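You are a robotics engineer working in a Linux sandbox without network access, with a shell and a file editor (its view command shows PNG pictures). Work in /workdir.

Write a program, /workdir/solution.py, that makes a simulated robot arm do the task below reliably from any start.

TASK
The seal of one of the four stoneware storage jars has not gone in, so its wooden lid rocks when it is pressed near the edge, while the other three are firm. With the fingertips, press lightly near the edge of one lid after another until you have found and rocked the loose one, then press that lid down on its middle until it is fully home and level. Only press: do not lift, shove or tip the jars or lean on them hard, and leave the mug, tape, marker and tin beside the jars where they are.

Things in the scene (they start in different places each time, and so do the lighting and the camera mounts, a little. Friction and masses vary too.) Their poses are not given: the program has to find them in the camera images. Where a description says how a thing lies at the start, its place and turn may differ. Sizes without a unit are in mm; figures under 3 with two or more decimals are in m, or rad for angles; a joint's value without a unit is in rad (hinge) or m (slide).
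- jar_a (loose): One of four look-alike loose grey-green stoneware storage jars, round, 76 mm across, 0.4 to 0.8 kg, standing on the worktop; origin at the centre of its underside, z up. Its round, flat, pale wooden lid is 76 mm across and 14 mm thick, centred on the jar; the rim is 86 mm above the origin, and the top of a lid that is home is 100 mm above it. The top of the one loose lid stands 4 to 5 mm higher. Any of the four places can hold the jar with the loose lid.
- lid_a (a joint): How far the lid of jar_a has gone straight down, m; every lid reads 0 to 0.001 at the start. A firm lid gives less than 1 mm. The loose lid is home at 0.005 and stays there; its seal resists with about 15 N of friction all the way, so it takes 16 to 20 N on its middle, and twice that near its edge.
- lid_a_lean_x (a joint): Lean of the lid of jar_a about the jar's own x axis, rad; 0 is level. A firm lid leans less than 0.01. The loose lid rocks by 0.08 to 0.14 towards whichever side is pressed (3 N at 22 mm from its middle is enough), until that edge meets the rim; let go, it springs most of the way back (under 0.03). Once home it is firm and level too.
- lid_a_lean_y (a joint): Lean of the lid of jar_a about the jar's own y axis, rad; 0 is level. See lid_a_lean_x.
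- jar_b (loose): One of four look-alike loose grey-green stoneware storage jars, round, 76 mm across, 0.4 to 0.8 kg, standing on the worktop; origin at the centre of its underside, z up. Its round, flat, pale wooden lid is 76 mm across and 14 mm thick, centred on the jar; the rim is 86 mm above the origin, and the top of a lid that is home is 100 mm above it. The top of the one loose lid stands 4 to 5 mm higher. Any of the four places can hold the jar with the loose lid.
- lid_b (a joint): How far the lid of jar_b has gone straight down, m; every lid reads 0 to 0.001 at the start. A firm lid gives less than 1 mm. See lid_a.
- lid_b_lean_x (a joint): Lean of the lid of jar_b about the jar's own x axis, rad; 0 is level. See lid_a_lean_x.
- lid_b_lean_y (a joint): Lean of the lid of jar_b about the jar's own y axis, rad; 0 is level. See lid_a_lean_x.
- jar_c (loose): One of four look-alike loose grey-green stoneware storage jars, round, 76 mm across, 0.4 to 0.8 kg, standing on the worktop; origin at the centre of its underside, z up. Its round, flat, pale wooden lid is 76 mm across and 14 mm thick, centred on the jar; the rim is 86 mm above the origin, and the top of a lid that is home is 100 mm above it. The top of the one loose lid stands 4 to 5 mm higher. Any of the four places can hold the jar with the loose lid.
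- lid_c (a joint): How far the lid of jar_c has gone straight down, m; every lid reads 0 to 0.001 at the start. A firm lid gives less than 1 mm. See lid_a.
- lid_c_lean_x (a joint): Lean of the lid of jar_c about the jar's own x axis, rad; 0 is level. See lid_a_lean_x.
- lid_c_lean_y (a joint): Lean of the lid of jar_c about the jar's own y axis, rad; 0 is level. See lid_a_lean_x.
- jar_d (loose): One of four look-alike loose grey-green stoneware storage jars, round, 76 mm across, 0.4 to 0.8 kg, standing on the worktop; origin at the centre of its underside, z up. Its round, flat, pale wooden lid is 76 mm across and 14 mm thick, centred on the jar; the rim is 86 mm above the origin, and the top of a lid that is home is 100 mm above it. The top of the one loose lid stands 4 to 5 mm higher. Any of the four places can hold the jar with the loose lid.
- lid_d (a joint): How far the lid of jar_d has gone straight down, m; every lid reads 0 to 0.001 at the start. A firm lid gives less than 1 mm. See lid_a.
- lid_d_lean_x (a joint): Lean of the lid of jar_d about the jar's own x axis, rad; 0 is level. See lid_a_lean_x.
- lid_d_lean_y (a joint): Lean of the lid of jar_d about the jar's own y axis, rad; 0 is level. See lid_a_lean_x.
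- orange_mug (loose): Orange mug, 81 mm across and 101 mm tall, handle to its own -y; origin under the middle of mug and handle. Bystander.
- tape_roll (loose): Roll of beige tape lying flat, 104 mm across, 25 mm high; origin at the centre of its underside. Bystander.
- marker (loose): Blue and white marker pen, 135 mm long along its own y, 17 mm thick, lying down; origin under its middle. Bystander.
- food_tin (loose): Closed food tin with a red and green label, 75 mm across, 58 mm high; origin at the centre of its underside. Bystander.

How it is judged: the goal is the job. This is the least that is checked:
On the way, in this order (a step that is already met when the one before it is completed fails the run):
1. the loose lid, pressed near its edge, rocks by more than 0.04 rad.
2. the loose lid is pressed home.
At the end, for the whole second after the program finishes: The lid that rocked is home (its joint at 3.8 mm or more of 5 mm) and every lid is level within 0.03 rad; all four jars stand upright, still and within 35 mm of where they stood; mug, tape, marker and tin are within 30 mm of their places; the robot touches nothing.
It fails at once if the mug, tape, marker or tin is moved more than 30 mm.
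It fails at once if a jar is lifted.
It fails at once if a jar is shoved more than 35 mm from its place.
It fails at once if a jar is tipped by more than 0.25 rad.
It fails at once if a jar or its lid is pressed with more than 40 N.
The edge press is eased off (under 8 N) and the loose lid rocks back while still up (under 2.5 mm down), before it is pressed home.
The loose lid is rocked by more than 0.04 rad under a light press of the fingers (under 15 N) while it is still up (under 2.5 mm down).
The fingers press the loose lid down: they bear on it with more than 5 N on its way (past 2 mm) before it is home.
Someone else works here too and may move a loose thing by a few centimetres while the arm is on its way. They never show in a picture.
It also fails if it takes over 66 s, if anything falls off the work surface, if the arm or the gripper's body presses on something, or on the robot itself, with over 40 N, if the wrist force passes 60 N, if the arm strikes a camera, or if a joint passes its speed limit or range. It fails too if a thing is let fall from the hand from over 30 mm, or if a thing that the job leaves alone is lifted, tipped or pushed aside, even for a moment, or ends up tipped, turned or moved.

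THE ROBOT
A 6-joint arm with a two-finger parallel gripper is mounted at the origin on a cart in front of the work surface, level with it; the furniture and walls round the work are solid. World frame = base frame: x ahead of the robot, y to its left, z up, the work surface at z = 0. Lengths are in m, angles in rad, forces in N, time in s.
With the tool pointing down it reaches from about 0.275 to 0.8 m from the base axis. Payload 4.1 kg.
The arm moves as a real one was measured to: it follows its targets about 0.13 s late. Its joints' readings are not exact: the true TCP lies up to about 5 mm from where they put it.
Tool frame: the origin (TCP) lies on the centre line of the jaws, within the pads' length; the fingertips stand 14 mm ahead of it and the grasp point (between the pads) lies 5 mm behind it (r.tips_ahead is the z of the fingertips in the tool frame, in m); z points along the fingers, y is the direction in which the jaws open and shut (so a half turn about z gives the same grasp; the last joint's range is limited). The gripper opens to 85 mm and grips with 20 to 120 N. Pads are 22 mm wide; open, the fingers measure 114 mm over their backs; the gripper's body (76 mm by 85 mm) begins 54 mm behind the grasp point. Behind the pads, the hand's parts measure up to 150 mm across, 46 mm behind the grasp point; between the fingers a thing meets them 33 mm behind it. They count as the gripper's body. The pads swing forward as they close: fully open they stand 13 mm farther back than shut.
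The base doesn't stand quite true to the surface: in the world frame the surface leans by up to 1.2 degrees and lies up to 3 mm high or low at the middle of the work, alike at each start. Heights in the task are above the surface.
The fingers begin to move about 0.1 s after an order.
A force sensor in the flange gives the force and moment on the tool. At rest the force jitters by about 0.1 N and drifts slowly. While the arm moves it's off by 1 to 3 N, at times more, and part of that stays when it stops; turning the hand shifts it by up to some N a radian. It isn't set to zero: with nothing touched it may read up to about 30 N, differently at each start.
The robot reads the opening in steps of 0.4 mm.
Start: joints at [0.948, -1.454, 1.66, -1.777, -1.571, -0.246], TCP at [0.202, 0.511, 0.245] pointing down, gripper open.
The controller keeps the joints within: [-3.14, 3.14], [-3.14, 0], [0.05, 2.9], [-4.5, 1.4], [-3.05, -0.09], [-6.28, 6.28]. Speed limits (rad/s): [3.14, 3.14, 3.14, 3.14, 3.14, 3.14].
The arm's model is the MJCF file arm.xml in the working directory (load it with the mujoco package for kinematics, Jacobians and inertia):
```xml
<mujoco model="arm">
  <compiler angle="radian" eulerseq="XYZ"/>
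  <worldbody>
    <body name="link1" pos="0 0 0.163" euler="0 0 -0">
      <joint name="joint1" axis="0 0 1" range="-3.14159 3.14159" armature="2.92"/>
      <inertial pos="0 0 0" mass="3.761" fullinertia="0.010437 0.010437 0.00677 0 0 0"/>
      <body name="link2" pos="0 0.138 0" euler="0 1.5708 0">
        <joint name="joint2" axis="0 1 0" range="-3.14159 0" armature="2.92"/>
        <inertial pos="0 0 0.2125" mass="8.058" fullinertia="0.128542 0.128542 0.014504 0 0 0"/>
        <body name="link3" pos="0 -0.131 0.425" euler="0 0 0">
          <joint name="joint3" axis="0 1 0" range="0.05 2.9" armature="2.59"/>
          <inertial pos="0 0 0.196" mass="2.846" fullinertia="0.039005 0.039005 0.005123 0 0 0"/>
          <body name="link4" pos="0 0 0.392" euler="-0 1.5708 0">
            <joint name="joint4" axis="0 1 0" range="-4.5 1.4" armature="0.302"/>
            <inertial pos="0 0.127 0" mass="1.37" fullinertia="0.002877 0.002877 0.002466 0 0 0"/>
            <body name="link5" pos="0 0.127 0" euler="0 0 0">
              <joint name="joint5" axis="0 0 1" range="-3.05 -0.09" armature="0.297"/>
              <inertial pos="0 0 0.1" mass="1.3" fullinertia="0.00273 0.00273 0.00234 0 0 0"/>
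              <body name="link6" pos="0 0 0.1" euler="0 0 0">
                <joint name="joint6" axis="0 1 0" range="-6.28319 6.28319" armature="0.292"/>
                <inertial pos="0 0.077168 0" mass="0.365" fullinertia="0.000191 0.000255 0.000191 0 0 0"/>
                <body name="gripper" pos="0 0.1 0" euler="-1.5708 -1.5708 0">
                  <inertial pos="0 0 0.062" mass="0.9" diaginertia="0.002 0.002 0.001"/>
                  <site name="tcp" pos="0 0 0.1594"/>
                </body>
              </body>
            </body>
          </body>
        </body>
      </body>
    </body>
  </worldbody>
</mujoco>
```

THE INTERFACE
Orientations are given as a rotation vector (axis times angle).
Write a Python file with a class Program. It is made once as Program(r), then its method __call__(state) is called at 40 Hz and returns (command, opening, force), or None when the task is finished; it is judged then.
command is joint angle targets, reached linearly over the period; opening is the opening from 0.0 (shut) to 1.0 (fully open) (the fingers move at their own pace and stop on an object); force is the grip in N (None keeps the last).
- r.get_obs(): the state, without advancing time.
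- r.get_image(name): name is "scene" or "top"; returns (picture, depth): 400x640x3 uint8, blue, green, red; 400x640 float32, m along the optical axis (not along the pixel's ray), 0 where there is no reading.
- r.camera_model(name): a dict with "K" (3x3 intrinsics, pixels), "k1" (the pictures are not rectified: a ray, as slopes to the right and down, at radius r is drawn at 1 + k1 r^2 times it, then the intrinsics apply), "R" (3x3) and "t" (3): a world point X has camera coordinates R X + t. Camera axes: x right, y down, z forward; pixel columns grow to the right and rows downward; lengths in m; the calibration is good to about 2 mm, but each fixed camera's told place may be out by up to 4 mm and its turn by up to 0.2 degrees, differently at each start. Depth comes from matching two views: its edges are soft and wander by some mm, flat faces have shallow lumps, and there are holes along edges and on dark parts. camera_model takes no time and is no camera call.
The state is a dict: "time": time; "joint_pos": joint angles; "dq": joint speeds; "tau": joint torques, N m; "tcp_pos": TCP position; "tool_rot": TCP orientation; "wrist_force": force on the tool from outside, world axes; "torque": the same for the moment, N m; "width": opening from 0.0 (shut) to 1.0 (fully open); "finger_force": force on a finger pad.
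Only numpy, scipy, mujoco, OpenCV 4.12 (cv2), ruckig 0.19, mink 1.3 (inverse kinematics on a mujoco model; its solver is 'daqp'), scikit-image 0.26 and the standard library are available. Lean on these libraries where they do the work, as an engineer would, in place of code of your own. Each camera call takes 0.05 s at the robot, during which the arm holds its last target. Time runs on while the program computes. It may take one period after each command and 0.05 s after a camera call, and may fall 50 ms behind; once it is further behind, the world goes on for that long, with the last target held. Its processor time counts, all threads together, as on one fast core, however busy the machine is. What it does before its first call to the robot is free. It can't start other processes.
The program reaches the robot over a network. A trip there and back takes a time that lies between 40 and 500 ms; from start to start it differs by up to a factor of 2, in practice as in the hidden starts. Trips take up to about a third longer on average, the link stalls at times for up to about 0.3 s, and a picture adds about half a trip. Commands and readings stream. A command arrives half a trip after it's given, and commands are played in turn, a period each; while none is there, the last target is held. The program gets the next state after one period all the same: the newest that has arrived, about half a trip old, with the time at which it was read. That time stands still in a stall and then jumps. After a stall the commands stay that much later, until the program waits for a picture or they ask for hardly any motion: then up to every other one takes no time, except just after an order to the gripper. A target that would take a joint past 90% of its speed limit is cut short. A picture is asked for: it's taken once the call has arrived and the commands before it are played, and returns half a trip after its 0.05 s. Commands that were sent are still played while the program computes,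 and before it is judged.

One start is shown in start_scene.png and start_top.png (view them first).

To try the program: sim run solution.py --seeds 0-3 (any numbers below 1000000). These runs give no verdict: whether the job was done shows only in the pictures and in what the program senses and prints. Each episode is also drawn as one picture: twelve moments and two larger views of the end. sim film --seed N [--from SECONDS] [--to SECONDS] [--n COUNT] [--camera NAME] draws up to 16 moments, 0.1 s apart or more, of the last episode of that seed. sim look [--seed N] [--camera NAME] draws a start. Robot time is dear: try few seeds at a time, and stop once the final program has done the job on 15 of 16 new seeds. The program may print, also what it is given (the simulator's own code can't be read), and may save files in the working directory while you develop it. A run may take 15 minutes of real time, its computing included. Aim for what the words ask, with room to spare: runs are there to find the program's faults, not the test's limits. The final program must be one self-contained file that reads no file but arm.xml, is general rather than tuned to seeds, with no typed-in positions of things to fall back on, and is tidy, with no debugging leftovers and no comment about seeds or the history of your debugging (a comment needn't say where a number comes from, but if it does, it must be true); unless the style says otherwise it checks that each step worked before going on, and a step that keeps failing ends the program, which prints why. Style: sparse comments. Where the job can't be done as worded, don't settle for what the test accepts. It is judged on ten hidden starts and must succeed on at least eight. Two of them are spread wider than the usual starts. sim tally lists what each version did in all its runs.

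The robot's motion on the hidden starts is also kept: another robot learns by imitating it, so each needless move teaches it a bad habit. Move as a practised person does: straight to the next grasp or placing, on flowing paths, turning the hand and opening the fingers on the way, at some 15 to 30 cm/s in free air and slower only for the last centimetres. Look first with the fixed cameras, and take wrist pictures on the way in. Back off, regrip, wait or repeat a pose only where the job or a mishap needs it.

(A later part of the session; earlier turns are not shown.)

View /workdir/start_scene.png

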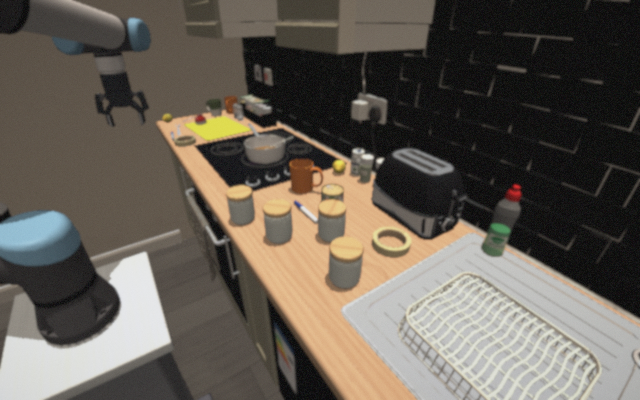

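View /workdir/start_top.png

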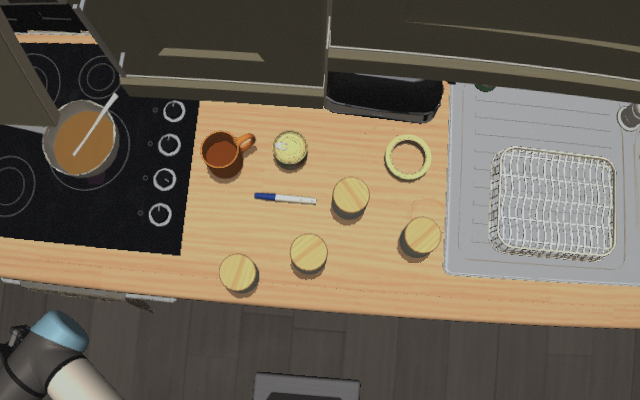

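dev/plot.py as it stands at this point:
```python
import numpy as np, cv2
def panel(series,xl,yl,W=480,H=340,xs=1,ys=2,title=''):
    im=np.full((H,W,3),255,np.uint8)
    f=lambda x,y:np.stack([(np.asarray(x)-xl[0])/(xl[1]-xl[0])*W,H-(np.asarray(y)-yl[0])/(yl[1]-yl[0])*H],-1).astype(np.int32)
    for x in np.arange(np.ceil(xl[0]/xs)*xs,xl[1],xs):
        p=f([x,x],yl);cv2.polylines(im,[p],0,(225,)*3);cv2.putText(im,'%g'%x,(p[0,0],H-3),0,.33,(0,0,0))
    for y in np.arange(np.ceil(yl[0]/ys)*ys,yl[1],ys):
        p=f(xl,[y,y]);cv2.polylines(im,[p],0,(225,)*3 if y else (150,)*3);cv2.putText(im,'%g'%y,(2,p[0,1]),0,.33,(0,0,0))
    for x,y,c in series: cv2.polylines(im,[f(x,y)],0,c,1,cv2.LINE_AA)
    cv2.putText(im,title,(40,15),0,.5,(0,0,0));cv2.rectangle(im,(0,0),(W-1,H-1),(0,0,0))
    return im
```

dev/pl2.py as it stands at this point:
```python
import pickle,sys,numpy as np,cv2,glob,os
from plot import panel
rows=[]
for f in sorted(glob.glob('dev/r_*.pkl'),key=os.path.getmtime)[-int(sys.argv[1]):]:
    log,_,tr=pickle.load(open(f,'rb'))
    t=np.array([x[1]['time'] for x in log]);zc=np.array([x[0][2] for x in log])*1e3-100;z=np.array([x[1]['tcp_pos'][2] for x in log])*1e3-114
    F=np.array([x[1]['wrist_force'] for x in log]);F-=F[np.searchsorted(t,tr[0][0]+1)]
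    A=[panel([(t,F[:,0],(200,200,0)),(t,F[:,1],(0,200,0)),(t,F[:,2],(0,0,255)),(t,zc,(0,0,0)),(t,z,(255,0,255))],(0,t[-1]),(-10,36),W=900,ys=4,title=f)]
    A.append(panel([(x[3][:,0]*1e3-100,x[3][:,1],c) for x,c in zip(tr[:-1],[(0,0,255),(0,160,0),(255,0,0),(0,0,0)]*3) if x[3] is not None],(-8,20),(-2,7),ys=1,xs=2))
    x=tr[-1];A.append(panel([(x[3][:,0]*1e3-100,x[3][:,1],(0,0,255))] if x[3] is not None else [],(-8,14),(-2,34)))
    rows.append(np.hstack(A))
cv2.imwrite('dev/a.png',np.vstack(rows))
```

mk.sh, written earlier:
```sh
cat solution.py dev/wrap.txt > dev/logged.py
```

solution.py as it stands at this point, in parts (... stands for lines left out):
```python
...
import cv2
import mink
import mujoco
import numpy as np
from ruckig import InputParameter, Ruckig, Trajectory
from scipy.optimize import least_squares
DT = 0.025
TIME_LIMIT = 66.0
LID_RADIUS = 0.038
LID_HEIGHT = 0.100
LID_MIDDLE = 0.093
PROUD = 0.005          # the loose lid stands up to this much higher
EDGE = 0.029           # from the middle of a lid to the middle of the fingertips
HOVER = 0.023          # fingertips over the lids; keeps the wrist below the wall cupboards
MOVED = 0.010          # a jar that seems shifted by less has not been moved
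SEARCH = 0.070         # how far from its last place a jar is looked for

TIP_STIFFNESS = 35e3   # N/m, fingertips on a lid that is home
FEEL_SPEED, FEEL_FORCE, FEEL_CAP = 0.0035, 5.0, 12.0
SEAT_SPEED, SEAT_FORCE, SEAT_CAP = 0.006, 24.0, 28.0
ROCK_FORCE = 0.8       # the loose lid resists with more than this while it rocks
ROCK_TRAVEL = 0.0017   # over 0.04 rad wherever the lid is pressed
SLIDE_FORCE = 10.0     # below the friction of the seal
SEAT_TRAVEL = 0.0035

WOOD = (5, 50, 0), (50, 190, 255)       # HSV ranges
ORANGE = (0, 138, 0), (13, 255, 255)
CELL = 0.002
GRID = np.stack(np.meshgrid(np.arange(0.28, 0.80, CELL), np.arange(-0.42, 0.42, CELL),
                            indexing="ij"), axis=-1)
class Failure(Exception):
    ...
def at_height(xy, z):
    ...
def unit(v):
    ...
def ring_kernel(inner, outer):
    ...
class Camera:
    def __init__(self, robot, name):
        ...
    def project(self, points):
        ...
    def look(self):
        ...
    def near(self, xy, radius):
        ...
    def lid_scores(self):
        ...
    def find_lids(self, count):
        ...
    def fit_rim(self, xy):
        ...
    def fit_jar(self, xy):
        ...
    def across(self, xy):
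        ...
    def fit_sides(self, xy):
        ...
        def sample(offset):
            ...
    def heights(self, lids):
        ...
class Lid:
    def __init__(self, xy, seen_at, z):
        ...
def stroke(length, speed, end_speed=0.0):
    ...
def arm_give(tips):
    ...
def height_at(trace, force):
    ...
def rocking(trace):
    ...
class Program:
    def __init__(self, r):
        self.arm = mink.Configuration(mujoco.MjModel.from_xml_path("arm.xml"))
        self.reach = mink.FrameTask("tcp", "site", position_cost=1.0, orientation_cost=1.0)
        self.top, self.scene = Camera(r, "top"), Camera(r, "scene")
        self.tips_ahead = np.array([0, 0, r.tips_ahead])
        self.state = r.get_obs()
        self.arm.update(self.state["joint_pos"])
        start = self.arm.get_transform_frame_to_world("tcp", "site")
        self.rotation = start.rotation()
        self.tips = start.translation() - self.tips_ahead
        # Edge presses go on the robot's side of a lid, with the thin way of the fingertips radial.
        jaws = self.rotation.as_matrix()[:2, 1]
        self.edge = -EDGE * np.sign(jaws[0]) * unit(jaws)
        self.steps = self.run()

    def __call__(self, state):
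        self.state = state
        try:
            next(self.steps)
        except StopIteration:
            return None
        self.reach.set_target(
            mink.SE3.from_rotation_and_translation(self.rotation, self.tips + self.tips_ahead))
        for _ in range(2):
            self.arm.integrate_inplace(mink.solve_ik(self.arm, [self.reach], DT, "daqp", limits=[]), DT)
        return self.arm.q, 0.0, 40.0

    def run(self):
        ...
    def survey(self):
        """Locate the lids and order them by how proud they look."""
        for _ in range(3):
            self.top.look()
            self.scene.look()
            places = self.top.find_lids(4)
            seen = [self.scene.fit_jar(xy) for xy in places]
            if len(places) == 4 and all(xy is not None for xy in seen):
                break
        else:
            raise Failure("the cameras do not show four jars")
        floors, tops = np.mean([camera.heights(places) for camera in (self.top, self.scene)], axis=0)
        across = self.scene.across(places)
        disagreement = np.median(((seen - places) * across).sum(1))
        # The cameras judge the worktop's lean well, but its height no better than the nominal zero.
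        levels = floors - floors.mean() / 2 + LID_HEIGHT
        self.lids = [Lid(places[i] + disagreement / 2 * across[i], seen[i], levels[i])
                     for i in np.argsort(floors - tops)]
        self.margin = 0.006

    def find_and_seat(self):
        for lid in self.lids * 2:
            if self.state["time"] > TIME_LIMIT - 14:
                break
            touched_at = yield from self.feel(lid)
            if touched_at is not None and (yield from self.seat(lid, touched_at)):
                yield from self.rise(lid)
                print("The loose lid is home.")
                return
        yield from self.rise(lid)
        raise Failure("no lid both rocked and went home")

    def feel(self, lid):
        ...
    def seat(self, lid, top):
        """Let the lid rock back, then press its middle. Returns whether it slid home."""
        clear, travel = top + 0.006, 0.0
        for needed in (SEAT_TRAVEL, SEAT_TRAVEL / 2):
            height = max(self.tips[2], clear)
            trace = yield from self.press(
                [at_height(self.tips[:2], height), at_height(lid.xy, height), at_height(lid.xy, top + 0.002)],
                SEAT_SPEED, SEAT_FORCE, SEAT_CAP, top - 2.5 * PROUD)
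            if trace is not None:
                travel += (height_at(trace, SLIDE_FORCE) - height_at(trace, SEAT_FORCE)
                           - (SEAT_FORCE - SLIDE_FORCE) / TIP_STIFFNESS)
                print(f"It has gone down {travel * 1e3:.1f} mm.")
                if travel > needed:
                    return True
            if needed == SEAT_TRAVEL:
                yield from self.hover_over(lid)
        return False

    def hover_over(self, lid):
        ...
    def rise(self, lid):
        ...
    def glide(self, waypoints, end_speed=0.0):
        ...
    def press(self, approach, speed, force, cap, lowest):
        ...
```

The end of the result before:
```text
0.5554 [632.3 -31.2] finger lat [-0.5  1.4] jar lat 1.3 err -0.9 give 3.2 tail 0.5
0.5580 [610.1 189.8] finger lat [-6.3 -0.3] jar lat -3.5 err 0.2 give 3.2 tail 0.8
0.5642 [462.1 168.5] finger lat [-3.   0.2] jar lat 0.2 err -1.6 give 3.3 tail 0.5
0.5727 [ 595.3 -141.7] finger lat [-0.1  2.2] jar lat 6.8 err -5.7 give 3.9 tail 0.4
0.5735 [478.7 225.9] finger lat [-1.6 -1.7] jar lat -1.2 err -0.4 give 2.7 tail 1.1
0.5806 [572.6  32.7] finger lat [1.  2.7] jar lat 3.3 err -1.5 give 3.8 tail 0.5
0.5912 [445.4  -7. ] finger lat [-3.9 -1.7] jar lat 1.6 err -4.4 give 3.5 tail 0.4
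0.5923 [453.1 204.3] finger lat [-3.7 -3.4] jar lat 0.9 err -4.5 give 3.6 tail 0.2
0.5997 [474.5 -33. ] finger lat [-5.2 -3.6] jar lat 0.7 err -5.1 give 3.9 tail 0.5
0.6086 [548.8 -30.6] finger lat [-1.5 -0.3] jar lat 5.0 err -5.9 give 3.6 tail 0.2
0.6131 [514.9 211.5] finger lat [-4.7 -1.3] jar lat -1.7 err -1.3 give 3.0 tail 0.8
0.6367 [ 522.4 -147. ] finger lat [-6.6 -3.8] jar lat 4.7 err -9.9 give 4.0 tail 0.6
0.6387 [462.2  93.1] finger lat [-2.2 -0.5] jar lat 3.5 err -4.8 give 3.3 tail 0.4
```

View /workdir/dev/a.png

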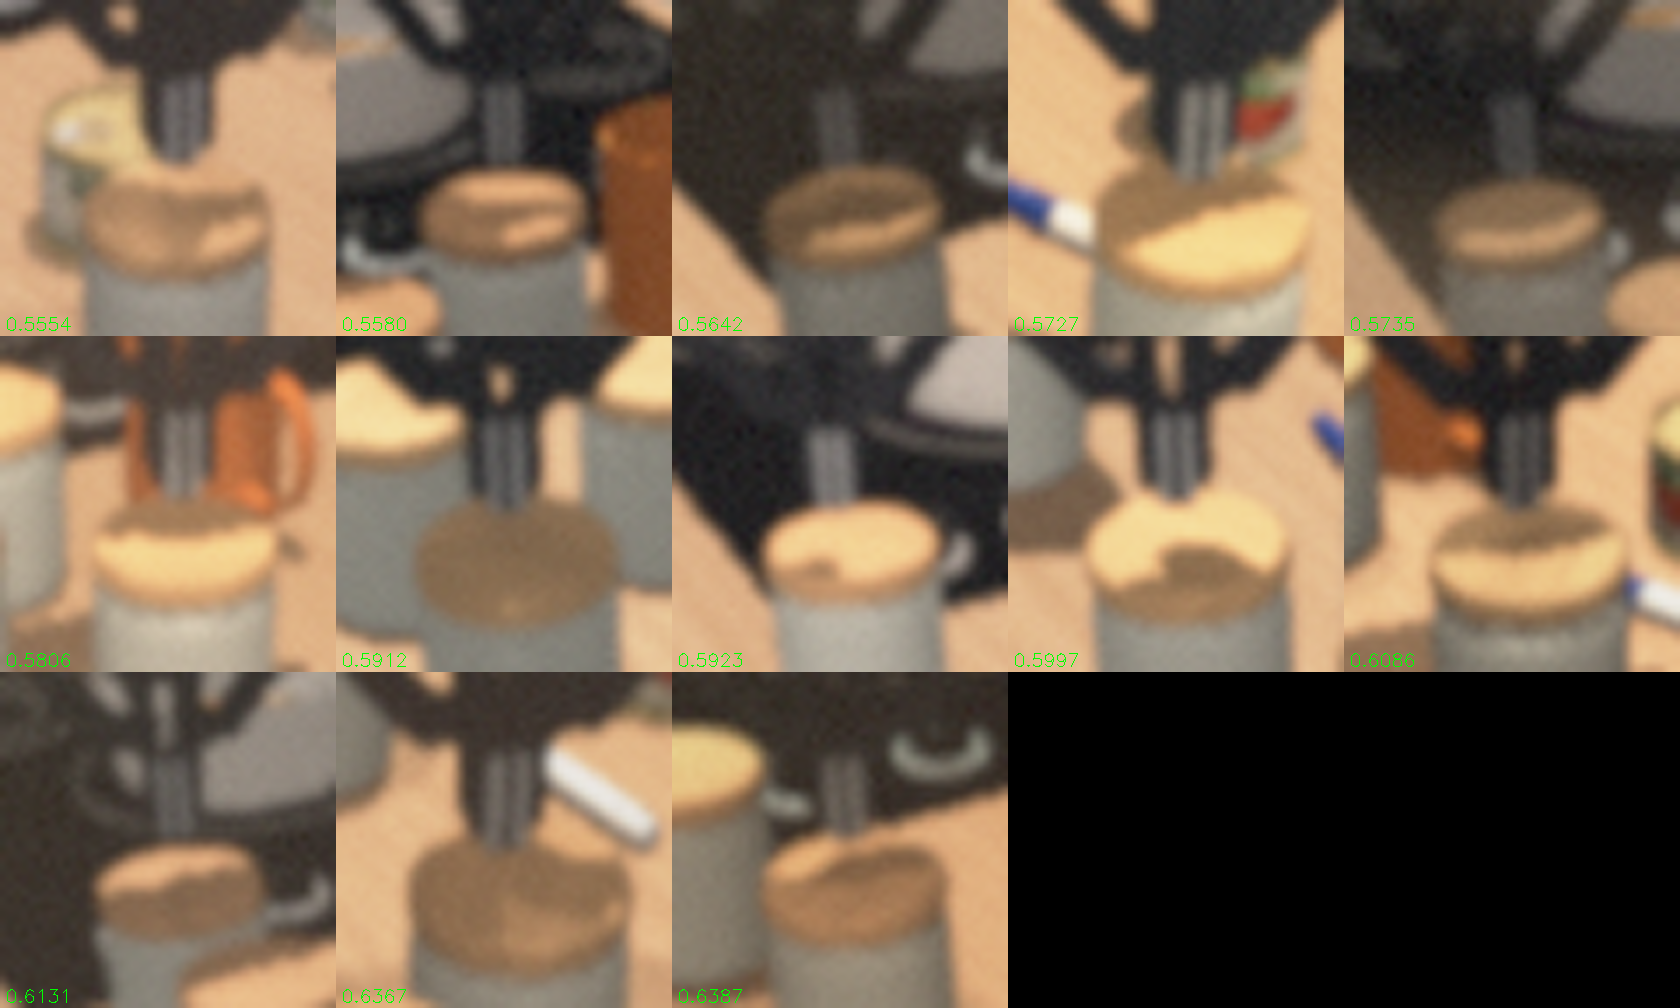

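```bash
cd /workdir; cat > dev/t8.py <<'E'
import pickle,glob,numpy as np,cv2
from plot import panel
A=[]
for f in sorted(glob.glob('dev/r_*.pkl')):
    log,_,tr=pickle.load(open(f,'rb'));t=np.array([x[1]['time'] for x in log]);m=t>tr[-1][0]+1
    z=np.array([x[1]['tcp_pos'][2] for x in log])[m]*1e3;F=np.array([x[1]['wrist_force'][2] for x in log])[m];F-=np.median(F[:8]);z-=z[np.argmax(F>8)]
    A.append(panel([(z,F,(0,0,255))],(-6.5,1),(-2,38),W=380,H=380,title=f[6:12],ys=4))
while len(A)%5:A.append(A[0]*0)
cv2.imwrite('dev/a.png',np.vstack([np.hstack(A[i:i+5]) for i in range(0,len(A),5)]))
E
python3 dev/t8.py
```

View /workdir/dev/a.png

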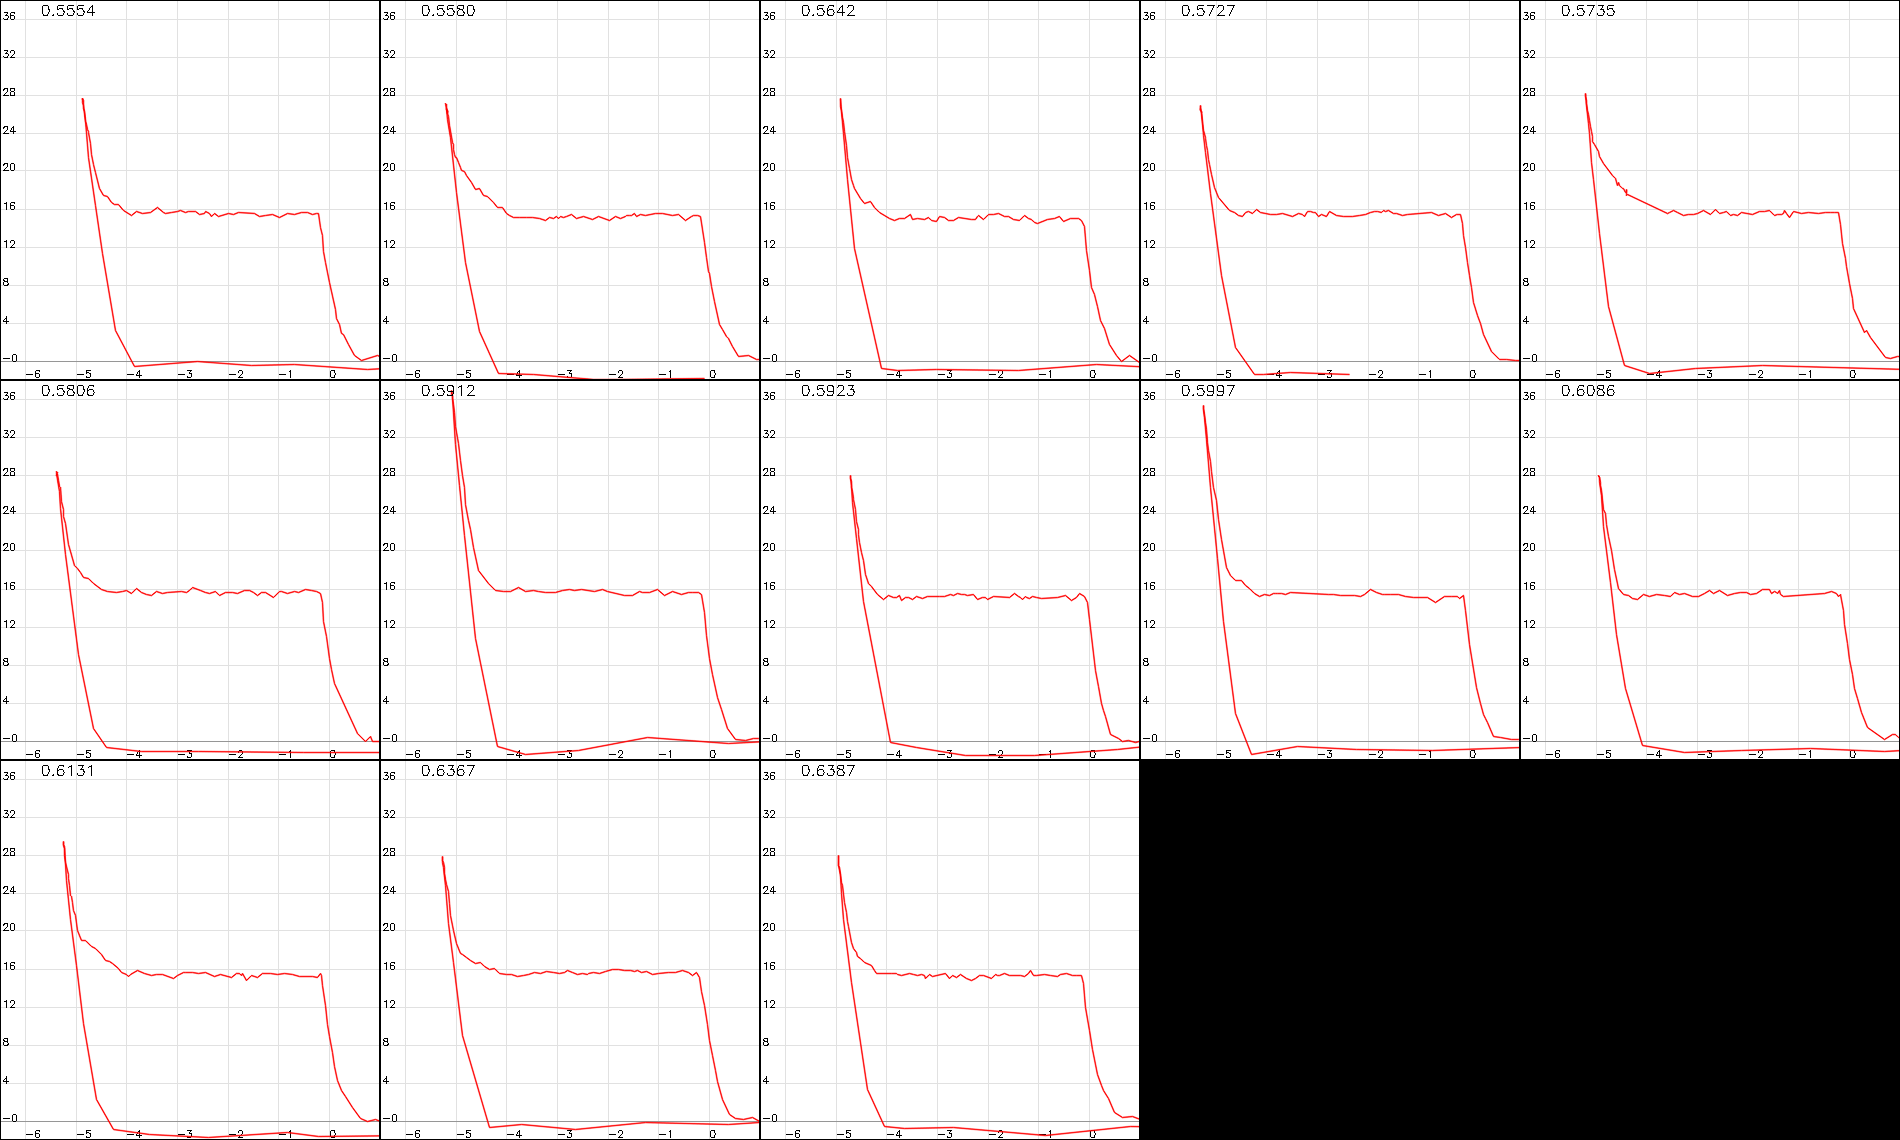

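```bash
cd /workdir; python3 - <<'E'
s=open('solution.py').read()
def rep(a,b):
    global s
    assert s.count(a)==1,a
    s=s.replace(a,b)
rep("0.0035, 5.0, 12.0","0.0035, 6.0, 12.0")
rep("0.006, 24.0, 28.0","0.006, 25.0, 29.0")
rep("ROCK_TRAVEL = 0.0017 ","ROCK_TRAVEL = 0.0016 ")
rep("self.arm.q, 0.0, 40.0","self.arm.q, 0.0, 30.0")
rep("        self.margin = 0.006\n","")
rep("        self.steps = self.run()\n","        self.lids = []\n        self.margin = 0.006        # doubt about the lids' height, less once one has been touched\n        self.steps = self.run()\n")
rep("    def find_and_seat(self):\n","    def find_and_seat(self):\n        \"\"\"Try one lid after another, going round a second time if none rocked.\"\"\"\n")
rep('''            if needed == SEAT_TRAVEL:
                yield from self.hover_over(lid)
''','')
rep('''        for needed in (SEAT_TRAVEL, SEAT_TRAVEL / 2):
''','''        for attempt in (1, 2):
            if attempt > 1:
                yield from self.hover_over(lid)
''')
rep("if travel > needed:","if travel > SEAT_TRAVEL / attempt:")
open('solution.py','w').write(s)
E
cat solution.py; sim run solution.py --seeds 100-107
```

```text
"""Find the loose jar lid by rocking it near its edge, then press it home."""
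import cv2
import mink
import mujoco
import numpy as np
from ruckig import InputParameter, Ruckig, Trajectory
from scipy.optimize import least_squares

DT = 0.025
TIME_LIMIT = 66.0

LID_RADIUS = 0.038
LID_HEIGHT = 0.100
LID_MIDDLE = 0.093
PROUD = 0.005          # the loose lid stands up to this much higher
EDGE = 0.029           # from the middle of a lid to the middle of the fingertips
HOVER = 0.023          # fingertips over the lids; keeps the wrist below the wall cupboards
MOVED = 0.010          # a jar that seems shifted by less has not been moved
SEARCH = 0.070         # how far from its last place a jar is looked for

TIP_STIFFNESS = 35e3   # N/m, fingertips on a lid that is home
FEEL_SPEED, FEEL_FORCE, FEEL_CAP = 0.0035, 6.0, 12.0
SEAT_SPEED, SEAT_FORCE, SEAT_CAP = 0.006, 25.0, 29.0
ROCK_FORCE = 0.8       # the loose lid resists with more than this while it rocks
ROCK_TRAVEL = 0.0016   # over 0.04 rad wherever the lid is pressed
SLIDE_FORCE = 10.0     # below the friction of the seal
SEAT_TRAVEL = 0.0035

WOOD = (5, 50, 0), (50, 190, 255)       # HSV ranges
ORANGE = (0, 138, 0), (13, 255, 255)
CELL = 0.002
GRID = np.stack(np.meshgrid(np.arange(0.28, 0.80, CELL), np.arange(-0.42, 0.42, CELL),
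                            indexing="ij"), axis=-1)


class Failure(Exception):
    pass


def at_height(xy, z):
    return np.concatenate([xy, np.full(xy.shape[:-1] + (1,), z)], axis=-1)


def unit(v):
    return v / np.linalg.norm(v, axis=-1, keepdims=True)


def ring_kernel(inner, outer):
    steps = np.arange(-round(outer / CELL), round(outer / CELL) + 1) * CELL
    radius = np.hypot(steps[:, None], steps)
    kernel = ((radius >= inner) & (radius <= outer)).astype(np.float32)
    return kernel / kernel.sum()


class Camera:
    def __init__(self, robot, name):
        self.robot, self.name = robot, name
        model = robot.camera_model(name)
        self.K, self.k1, self.R, self.t = (np.asarray(model[k]) for k in ("K", "k1", "R", "t"))
        self.position = -self.R.T @ self.t
        self.grid_pixels, self.grid_depth = self.project(at_height(GRID, LID_MIDDLE))
        pixels = np.indices((640, 400), np.float32).T.reshape(-1, 1, 2)
        slopes = cv2.undistortPoints(pixels, self.K, np.array([self.k1, 0, 0, 0]))
        self.rays = at_height(slopes.reshape(400, 640, 2), 1.0) @ self.R

    def project(self, points):
        local = points @ self.R.T + self.t
        slopes = local[..., :2] / local[..., 2:]
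        slopes *= 1 + self.k1 * (slopes ** 2).sum(-1, keepdims=True)
        return (slopes * np.diag(self.K)[:2] + self.K[:2, 2]).astype(np.float32), local[..., 2]

    def look(self):
        self.picture, self.depth = self.robot.get_image(self.name)
        hsv = cv2.cvtColor(cv2.blur(self.picture, (3, 3)), cv2.COLOR_BGR2HSV)
        mug = cv2.inRange(hsv, *ORANGE)
        self.wood = cv2.inRange(hsv, *WOOD) & ~mug
        valid = (self.depth > 0) & (mug == 0)
        points = self.position + self.rays[valid] * self.depth[valid, None]
        self.points = points[(abs(points[:, 2] - 0.05) < 0.08) & (abs(points[:, 1]) < 0.5)]

    def near(self, xy, radius):
        return self.points[np.hypot(*(self.points[:, :2] - xy).T) < radius]

    def lid_scores(self):
        """How well a lid-sized, wood-coloured disc at lid height fits each grid cell."""
        depth = cv2.remap(self.depth, self.grid_pixels, None, cv2.INTER_NEAREST)
        rise = (self.position[2] - LID_MIDDLE) * (1 - depth / self.grid_depth)
        wood = cv2.remap(self.wood, self.grid_pixels, None, cv2.INTER_NEAREST)
        mask = ((rise > -0.018) & (rise < 0.028) & (wood > 0)).astype(np.float32)
        return (cv2.filter2D(mask, -1, ring_kernel(0, 0.036))
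                - cv2.filter2D(mask, -1, ring_kernel(0.046, 0.056)))

    def find_lids(self, count):
        scores, found = self.lid_scores(), []
        while len(found) < count and scores.max() > 0.45:
            xy = GRID[np.unravel_index(scores.argmax(), scores.shape)]
            found.append(self.fit_rim(xy))
            scores[np.linalg.norm(GRID - xy, axis=-1) < 1.8 * LID_RADIUS] = 0
        return np.array(found)

    def fit_rim(self, xy):
        """The centre of the lid-sized circle that is most clearly brighter inside than out."""
        shade = np.log(self.picture[..., 1:].mean(-1, dtype=np.float32) + 5)
        angles = np.linspace(0, 2 * np.pi, 48, endpoint=False)
        circle = np.stack([np.cos(angles), np.sin(angles)], axis=-1)
        for step, count in ((0.002, 6), (0.0005, 4)):
            centres = xy + step * (np.indices((2 * count + 1,) * 2).reshape(2, -1).T - count)
            inside, outside = (
                cv2.remap(shade, self.project(at_height(centres[:, None] + r * circle, LID_HEIGHT))[0],
                          None, cv2.INTER_LINEAR)
                for r in (LID_RADIUS - 0.003, LID_RADIUS + 0.001))
            xy = centres[np.tanh((inside - outside) / 0.2).mean(1).argmax()]
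        return xy

    def fit_jar(self, xy):
        """Fit a jar to the depth near xy, which the hand's shadow does not upset; None if unseen."""
        distance = np.linalg.norm(GRID - xy, axis=-1)
        scores = np.where(distance < SEARCH, self.lid_scores() - 2 * distance, 0)
        best = np.unravel_index(scores.argmax(), scores.shape)
        if scores[best] < 0.4:
            return None
        centre = GRID[best]
        for _ in range(2):
            points = self.near(centre, LID_RADIUS + 0.014)
            wall = points[(points[:, 2] > 0.02) & (points[:, 2] < LID_MIDDLE - 0.003), :2]
            wall = wall[(wall - centre) @ unit(self.position[:2] - centre) > 0]
            if len(wall) >= 20:
                centre = least_squares(lambda c: np.hypot(*(wall - c).T) - LID_RADIUS, centre,
                                       loss="cauchy", f_scale=0.002).x
        return self.fit_sides(centre) if np.linalg.norm(centre - xy) < SEARCH else None

    def across(self, xy):
        return unit(xy - self.position[:2])[..., ::-1] * [1, -1]

    def fit_sides(self, xy):
        """Slide xy across the line of sight until the jar's two sides lie on colour edges."""
        shifts = np.linspace(-0.006, 0.006, 25)
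        strip = np.zeros((len(shifts), 24, 3))
        strip[..., 2] = np.linspace(0.04, 0.097, 24)
        colour, score = np.log(self.picture.astype(np.float32) + 20), 0

        def sample(offset):
            strip[..., :2] = (xy + (shifts[:, None] + offset) * self.across(xy))[:, None]
            return cv2.remap(colour, self.project(strip)[0], None, cv2.INTER_LINEAR)

        for side in (-LID_RADIUS, LID_RADIUS):
            step = sample(side + 0.003) - sample(side - 0.003)
            score += np.sqrt(np.linalg.norm(step, axis=-1)).sum(1)
        return xy + shifts[score.argmax()] * self.across(xy)

    def heights(self, lids):
        """The worktop's height under each lid, and each lid's height."""
        points = np.vstack([self.near(xy, 0.15)[::5] for xy in lids])
        points = points[abs(points[:, 2]) < 0.025]
        rows = at_height(points[:, :2], 1.0)
        plane = least_squares(lambda p: rows @ p - points[:, 2], np.zeros(3), lambda p: rows.copy(),
                              loss="cauchy", f_scale=0.003).x
        tops = [np.median(self.near(xy, 0.022)[:, 2]) for xy in lids]
        return at_height(lids, 1.0) @ plane, np.array(tops)


class Lid:
    def __init__(self, xy, seen_at, z):
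        self.xy = xy
        self.seen_at = seen_at     # the same place as the scene camera sees it
        self.z = z                 # its top when home


def stroke(length, speed, end_speed=0.0):
    """Distance covered in each period of a smooth straight move."""
    request, path = InputParameter(1), Trajectory(1)
    request.target_position, request.target_velocity = [length], [end_speed]
    request.max_velocity, request.max_acceleration, request.max_jerk = [speed], [0.7], [5.0]
    Ruckig(1).calculate(request, path)
    times = np.linspace(0, path.duration, int(np.ceil(path.duration / DT)) + 1)
    return np.diff([path.at_time(t)[0][0] for t in times])


def arm_give(tips):
    """How far the arm yields to a vertical push, m/N; fitted to presses at several reaches."""
    return 20e-6 + 170e-6 * (tips[0] ** 2 + tips[1] ** 2)


def height_at(trace, force):
    """The height at which the force last rose through the given value."""
    i = np.flatnonzero(trace[:-1, 1] < force)[-1]
    return np.interp(force, trace[i:i + 2, 1], trace[i:i + 2, 0])


def rocking(trace):
    """The height where the lid turned stiff, and how far it gave softly before that."""
    z, force = trace.T
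    stiff = height_at(trace, FEEL_FORCE) + FEEL_FORCE / TIP_STIFFNESS
    free = force[z > stiff + 0.0055][-25:]
    zero = np.median(free) if len(free) > 4 else 0.0
    soft = z > stiff
    # Best split of the descent into free air followed by a light, steady resistance.
    evidence = np.cumsum(np.clip(force[soft] - zero - ROCK_FORCE, -ROCK_FORCE, ROCK_FORCE)[::-1])
    return stiff, z[soft][::-1][evidence.argmax()] - stiff


class Program:
    def __init__(self, r):
        self.arm = mink.Configuration(mujoco.MjModel.from_xml_path("arm.xml"))
        self.reach = mink.FrameTask("tcp", "site", position_cost=1.0, orientation_cost=1.0)
        self.top, self.scene = Camera(r, "top"), Camera(r, "scene")
        self.tips_ahead = np.array([0, 0, r.tips_ahead])
        self.state = r.get_obs()
        self.arm.update(self.state["joint_pos"])
        start = self.arm.get_transform_frame_to_world("tcp", "site")
        self.rotation = start.rotation()
        self.tips = start.translation() - self.tips_ahead
        # Edge presses go on the robot's side of a lid, with the thin way of the fingertips radial.
        jaws = self.rotation.as_matrix()[:2, 1]
        self.edge = -EDGE * np.sign(jaws[0]) * unit(jaws)
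        self.lids = []
        self.margin = 0.006        # doubt about the lids' height, less once one has been touched
        self.steps = self.run()

    def __call__(self, state):
        self.state = state
        try:
            next(self.steps)
        except StopIteration:
            return None
        self.reach.set_target(
            mink.SE3.from_rotation_and_translation(self.rotation, self.tips + self.tips_ahead))
        for _ in range(2):
            self.arm.integrate_inplace(mink.solve_ik(self.arm, [self.reach], DT, "daqp", limits=[]), DT)
        return self.arm.q, 0.0, 30.0

    def run(self):
        try:
            self.survey()
            yield from self.find_and_seat()
        except Failure as failure:
            print("Stopped:", failure)

    def survey(self):
        """Locate the lids and order them by how proud they look."""
        for _ in range(3):
            self.top.look()
            self.scene.look()
            places = self.top.find_lids(4)
            seen = [self.scene.fit_jar(xy) for xy in places]
            if len(places) == 4 and all(xy is not None for xy in seen):
                break
        else:
            raise Failure("the cameras do not show four jars")
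        floors, tops = np.mean([camera.heights(places) for camera in (self.top, self.scene)], axis=0)
        across = self.scene.across(places)
        disagreement = np.median(((seen - places) * across).sum(1))
        # The cameras judge the worktop's lean well, but its height no better than the nominal zero.
        levels = floors - floors.mean() / 2 + LID_HEIGHT
        self.lids = [Lid(places[i] + disagreement / 2 * across[i], seen[i], levels[i])
                     for i in np.argsort(floors - tops)]

    def find_and_seat(self):
        """Try one lid after another, going round a second time if none rocked."""
        for lid in self.lids * 2:
            if self.state["time"] > TIME_LIMIT - 14:
                break
            touched_at = yield from self.feel(lid)
            if touched_at is not None and (yield from self.seat(lid, touched_at)):
                yield from self.rise(lid)
                print("The loose lid is home.")
                return
        yield from self.rise(lid)
        raise Failure("no lid both rocked and went home")

    def feel(self, lid):
        """Press lightly near the edge. Returns the height of the lid's top if it rocks."""
        for _ in range(3):
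            yield from self.hover_over(lid)
            trace = yield from self.press([at_height(lid.xy + self.edge, lid.z + PROUD + self.margin)],
                                          FEEL_SPEED, FEEL_FORCE, FEEL_CAP, lid.z - 0.009)
            if trace is None:
                continue
            stiff, give = rocking(trace)
            print(f"Lid at {lid.xy.round(3)} gives {give * 1e3:.1f} mm at its edge.")
            if give > ROCK_TRAVEL:
                return stiff + give
            correction = stiff - lid.z
            for other in self.lids:
                other.z += correction
            self.margin = 0.003
            return None
        yield from self.rise(lid)
        raise Failure("the fingertips keep missing a lid")

    def seat(self, lid, top):
        """Let the lid rock back, then press its middle. Returns whether it slid home."""
        clear, travel = top + 0.006, 0.0
        for attempt in (1, 2):
            if attempt > 1:
                yield from self.hover_over(lid)
            height = max(self.tips[2], clear)
            trace = yield from self.press(
                [at_height(self.tips[:2], height), at_height(lid.xy, height), at_height(lid.xy, top + 0.002)],
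                SEAT_SPEED, SEAT_FORCE, SEAT_CAP, top - 2.5 * PROUD)
            if trace is not None:
                travel += (height_at(trace, SLIDE_FORCE) - height_at(trace, SEAT_FORCE)
                           - (SEAT_FORCE - SLIDE_FORCE) / TIP_STIFFNESS)
                print(f"It has gone down {travel * 1e3:.1f} mm.")
                if travel > SEAT_TRAVEL / attempt:
                    return True
        return False

    def hover_over(self, lid):
        """Go over the lid's edge and make sure the jar is still there, following it if not."""
        hidden = moved = False
        for _ in range(5):
            goal = at_height(lid.xy + self.edge * (4 if hidden else 1), lid.z + HOVER)
            yield from self.glide([at_height(self.tips[:2], max(self.tips[2], goal[2])), goal])
            self.scene.look()
            seen = self.scene.fit_jar(lid.seen_at)
            if seen is not None:
                shift = seen - lid.seen_at
                in_place = np.linalg.norm(shift) < MOVED
                if moved or not in_place:
                    print(f"Following the jar by {np.linalg.norm(shift) * 1e3:.0f} mm.")
                    lid.xy, lid.seen_at, moved = lid.xy + shift, seen, True
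                if in_place and not hidden:
                    return
            hidden = seen is None
        raise Failure("a jar can no longer be seen")

    def rise(self, lid):
        yield from self.glide([at_height(self.tips[:2], lid.z + HOVER)])

    def glide(self, waypoints, end_speed=0.0):
        """Move the fingertips along straight legs that overlap in time, rounding the corners."""
        legs = [leg for leg in np.diff([self.tips, *waypoints], axis=0) if np.linalg.norm(leg) > 1e-4]
        moves = np.zeros((0, 3))
        for leg in legs:
            speed = 0.28 if leg[2] > -0.5 * np.linalg.norm(leg) else 0.05
            piece = np.outer(stroke(np.linalg.norm(leg), speed, end_speed * (leg is legs[-1])), unit(leg))
            overlap = min(len(moves), len(piece) // 2, 8)
            moves = np.vstack([moves, np.zeros((len(piece) - overlap, 3))])
            moves[-len(piece):] += piece
        for move in moves:
            self.tips = self.tips + move
            yield

    def press(self, approach, speed, force, cap, lowest):
        """Glide in, then sink until the force is felt. Returns (height, force) rows; None if nothing is met."""
        start, trace, zero = approach[-1], [], None
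        gliding = self.glide(approach, speed)
        deadline = self.state["time"] + 14
        while self.state["time"] < deadline:
            tips = self.state["tcp_pos"] - self.tips_ahead
            in_line = np.linalg.norm(tips[:2] - start[:2]) < 0.005
            if in_line and (not trace or self.state["time"] > trace[-1][0]):
                trace.append((self.state["time"], tips[2], self.state["wrist_force"][2]))
                if zero is None or tips[2] > start[2]:
                    zero = np.median([row[2] for row in trace[-20:]])
            felt = trace[-1][2] - zero if trace else 0.0
            if len(trace) > 2 and min(row[2] for row in trace[-2:]) - zero > force:
                return np.array(trace)[:, 1:] - [0, zero]
            if next(gliding, True):
                if trace and tips[2] < lowest:
                    break
                # Readings come late, so never command a height that could press harder than the cap.
                limit = min(tips[2], start[2]) - cap * arm_give(tips) - (cap - felt) / TIP_STIFFNESS
                self.tips[2] -= np.clip(self.tips[2] - limit, 0, speed * DT)
            yield
        return None
seed 100: ran (12.39 s, 0.06 s of it while the program computed)
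  peaks (forces smoothed over 0.04 s; joint_speed as a share of its limit): {'wrist_N': 28.96, 'joint_speed': 0.19}
  printed:
    Lid at [ 0.597 -0.012] gives 3.6 mm at its edge.
    It has gone down 4.3 mm.
    The loose lid is home.
seed 101: ran (14.03 s, 0.06 s of it while the program computed)
  peaks (forces smoothed over 0.04 s; joint_speed as a share of its limit): {'wrist_N': 29.67, 'joint_speed': 0.23}
  printed:
    Lid at [ 0.471 -0.026] gives 3.6 mm at its edge.
    It has gone down 4.4 mm.
    The loose lid is home.
seed 102: ran (14.51 s, 0.18 s of it while the program computed)
  peaks (forces smoothed over 0.04 s; joint_speed as a share of its limit): {'wrist_N': 30.14, 'joint_speed': 0.21}
  printed:
    Lid at [0.469 0.033] gives 2.8 mm at its edge.
    It has gone down 4.4 mm.
    The loose lid is home.
seed 103: ran (11.66 s, 0.05 s of it while the program computed)
  peaks (forces smoothed over 0.04 s; joint_speed as a share of its limit): {'wrist_N': 30.41, 'joint_speed': 0.2}
  printed:
    Lid at [0.48  0.116] gives 3.4 mm at its edge.
    It has gone down 4.1 mm.
    The loose lid is home.
seed 104: ran (12.98 s, 0.09 s of it while the program computed)
  peaks (forces smoothed over 0.04 s; joint_speed as a share of its limit): {'wrist_N': 28.67, 'joint_speed': 0.24}
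  printed:
    Lid at [ 0.501 -0.211] gives 3.6 mm at its edge.
    It has gone down 4.3 mm.
    The loose lid is home.
seed 105: ran (12.95 s, 0.05 s of it while the program computed)
  peaks (forces smoothed over 0.04 s; joint_speed as a share of its limit): {'wrist_N': 28.69, 'joint_speed': 0.17}
  printed:
    Lid at [0.56  0.226] gives 3.0 mm at its edge.
    It has gone down 4.3 mm.
    The loose lid is home.
seed 106: ran (13.43 s, 0.12 s of it while the program computed)
  peaks (forces smoothed over 0.04 s; joint_speed as a share of its limit): {'wrist_N': 28.9, 'joint_speed': 0.23}
  printed:
    Lid at [ 0.513 -0.145] gives 3.4 mm at its edge.
    It has gone down 4.5 mm.
    The loose lid is home.
seed 107: ran (11.79 s, 0.15 s of it while the program computed)
  peaks (forces smoothed over 0.04 s; joint_speed as a share of its limit): {'wrist_N': 28.84, 'joint_speed': 0.18}
  printed:
    Lid at [0.47  0.208] gives 3.4 mm at its edge.
    It has gone down 4.8 mm.
    The loose lid is home.
seed 100 drawn, picture: /workdir/pics/film_27_100.png
seed 101 drawn, picture: /workdir/pics/film_27_101.png
seed 102 drawn, picture: /workdir/pics/film_27_102.png
seed 103 drawn, picture: /workdir/pics/film_27_103.png
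seed 104 drawn, picture: /workdir/pics/film_27_104.png
seed 105 drawn, picture: /workdir/pics/film_27_105.png
seed 106 drawn, picture: /workdir/pics/film_27_106.png
seed 107 drawn, picture: /workdir/pics/film_27_107.png
8 run
```

```bash
cd /workdir; sim run solution.py --seeds 108-115; sim tally
```

View /workdir/pics/film_27_102.png

```text
seed 108: ran (12.42 s, 0.05 s of it while the program computed)
  peaks (forces smoothed over 0.04 s; joint_speed as a share of its limit): {'wrist_N': 28.71, 'joint_speed': 0.21}
  printed:
    Lid at [0.512 0.001] gives 3.1 mm at its edge.
    It has gone down 4.4 mm.
    The loose lid is home.
seed 109: ran (15.34 s, 0.07 s of it while the program computed)
  peaks (forces smoothed over 0.04 s; joint_speed as a share of its limit): {'wrist_N': 25.71, 'joint_speed': 0.21}
  printed:
    Lid at [0.429 0.111] gives 4.0 mm at its edge.
    It has gone down 4.5 mm.
    The loose lid is home.
seed 110: ran (13.12 s, 0.1 s of it while the program computed)
  peaks (forces smoothed over 0.04 s; joint_speed as a share of its limit): {'wrist_N': 29.32, 'joint_speed': 0.21}
  printed:
    Lid at [0.5   0.005] gives 4.1 mm at its edge.
    It has gone down 4.4 mm.
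    The loose lid is home.
seed 111: ran (14.32 s, 0.15 s of it while the program computed)
  peaks (forces smoothed over 0.04 s; joint_speed as a share of its limit): {'wrist_N': 31.12, 'joint_speed': 0.24}
  printed:
    Lid at [ 0.467 -0.132] gives 3.3 mm at its edge.
    It has gone down 4.3 mm.
    The loose lid is home.
seed 112: ran (13.07 s, 0.07 s of it while the program computed)
  peaks (forces smoothed over 0.04 s; joint_speed as a share of its limit): {'wrist_N': 30.51, 'joint_speed': 0.26}
  printed:
    Lid at [ 0.436 -0.138] gives 3.4 mm at its edge.
    It has gone down 4.1 mm.
    The loose lid is home.
seed 113: ran (13.53 s, 0.07 s of it while the program computed)
  peaks (forces smoothed over 0.04 s; joint_speed as a share of its limit): {'wrist_N': 29.18, 'joint_speed': 0.23}
  printed:
    Lid at [ 0.55  -0.213] gives 4.1 mm at its edge.
    It has gone down 4.7 mm.
    The loose lid is home.
seed 114: ran (12.67 s, 0.06 s of it while the program computed)
  peaks (forces smoothed over 0.04 s; joint_speed as a share of its limit): {'wrist_N': 28.66, 'joint_speed': 0.18}
  printed:
    Lid at [0.524 0.161] gives 3.9 mm at its edge.
    It has gone down 4.2 mm.
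    The loose lid is home.
seed 115: ran (13.18 s, 0.05 s of it while the program computed)
  peaks (forces smoothed over 0.04 s; joint_speed as a share of its limit): {'wrist_N': 28.86, 'joint_speed': 0.25}
  printed:
    Lid at [ 0.464 -0.175] gives 3.3 mm at its edge.
    It has gone down 4.4 mm.
    The loose lid is home.
seed 108 drawn, picture: /workdir/pics/film_35_108.png
seed 109 drawn, picture: /workdir/pics/film_35_109.png
seed 110 drawn, picture: /workdir/pics/film_35_110.png
seed 111 drawn, picture: /workdir/pics/film_35_111.png
seed 112 drawn, picture: /workdir/pics/film_35_112.png
seed 113 drawn, picture: /workdir/pics/film_35_113.png
seed 114 drawn, picture: /workdir/pics/film_35_114.png
seed 115 drawn, picture: /workdir/pics/film_35_115.png
8 run
version 1, dev/grab.py: 4 runs, on seeds 0-3; peak wrist force 0 N, highest fall 0 mm, largest shift of a thing to be left alone 0 mm
version 2, dev/exp.py: 2 runs, on seeds 0-1; peak wrist force 12 N, highest fall 0 mm, largest shift of a thing to be left alone 2 mm
version 3, dev/logged.py: 4 runs, on seeds 0-3; peak wrist force 36 N, highest fall 0 mm, largest shift of a thing to be left alone 2 mm
version 4, dev/logged.py: 6 runs, on seeds 4-9; peak wrist force 29 N, highest fall 0 mm, largest shift of a thing to be left alone 2 mm
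version 5, dev/fault.py: 3 runs, on seeds 10-12; peak wrist force 29 N, highest fall 0 mm, largest shift of a thing to be left alone 2 mm
version 6, solution.py as it stands: 16 runs, on seeds 100-115; peak wrist force 31 N, highest fall 0 mm, largest shift of a thing to be left alone 2 mm
```

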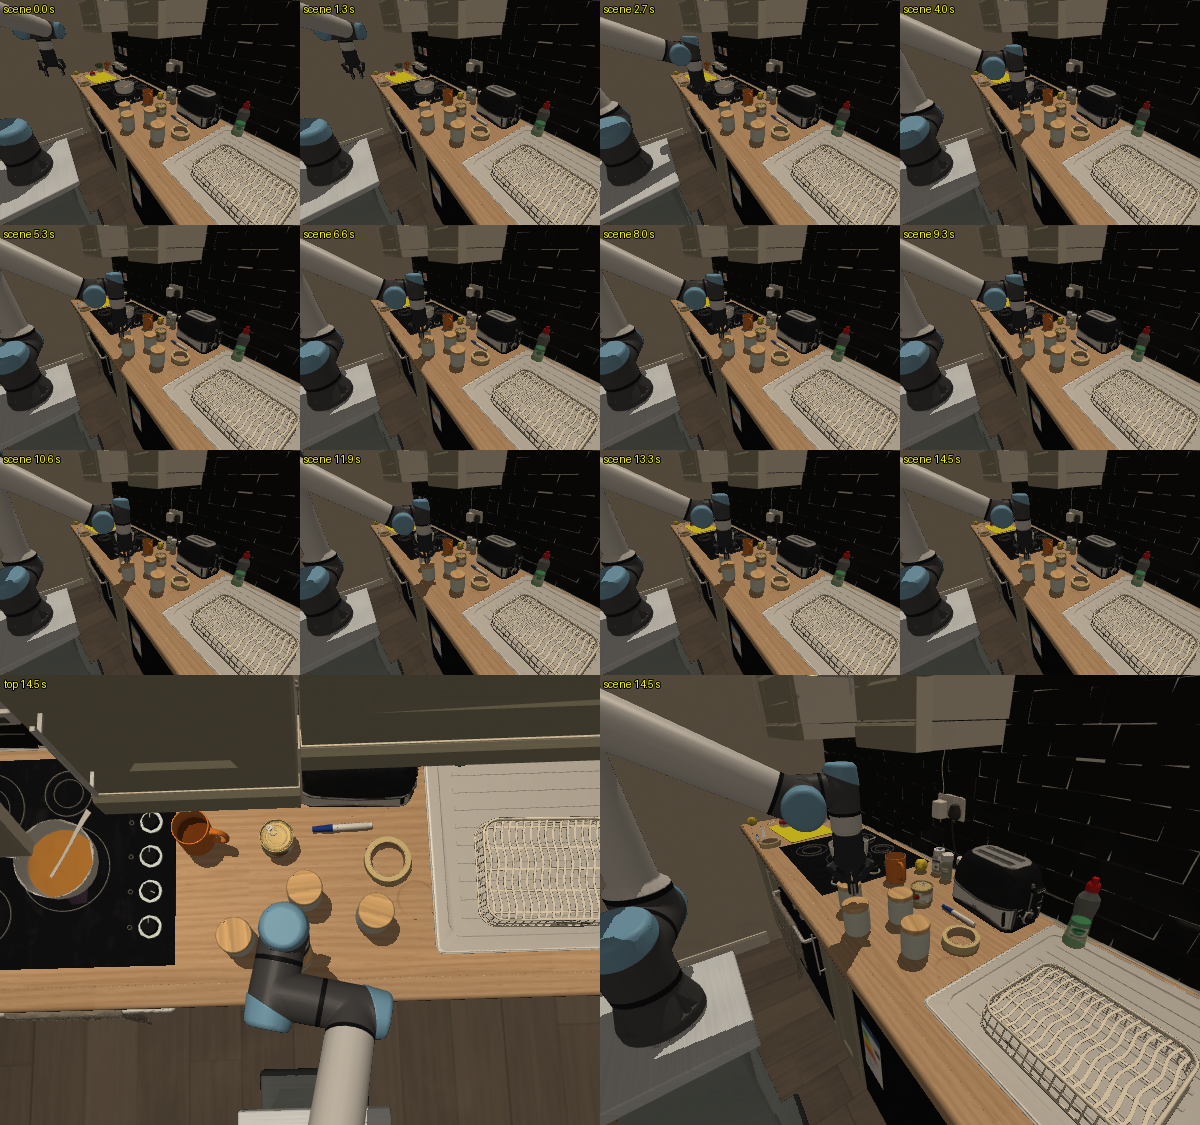

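```bash
cd /workdir; sh dev/mk.sh; sim run dev/logged.py --seeds 109; python3 dev/pl2.py 1
```

View /workdir/dev/a.png

```text
seed 109: ran (15.65 s, 0.1 s of it while the program computed)
  peaks (forces smoothed over 0.04 s; joint_speed as a share of its limit): {'wrist_N': 25.74, 'joint_speed': 0.21}
  printed:
    0.6009 [([0.429, 0.111], 0.099), ([0.443, 0.001], 0.098), ([0.593, -0.153], 0.0992), ([0.617, -0.031], 0.1011)]
      press 2.9-8.4 [0.4023 0.1216 0.11  ] [0.0986 6.1469]
    Lid at [0.429 0.111] gives 4.0 mm at its edge.
      press 8.4-13.4 [0.4293 0.1109 0.1049] [ 0.0979 25.2325]
    It has gone down 4.5 mm.
    The loose lid is home.
seed 109 drawn, picture: /workdir/pics/film_36_109.png
1 run
```

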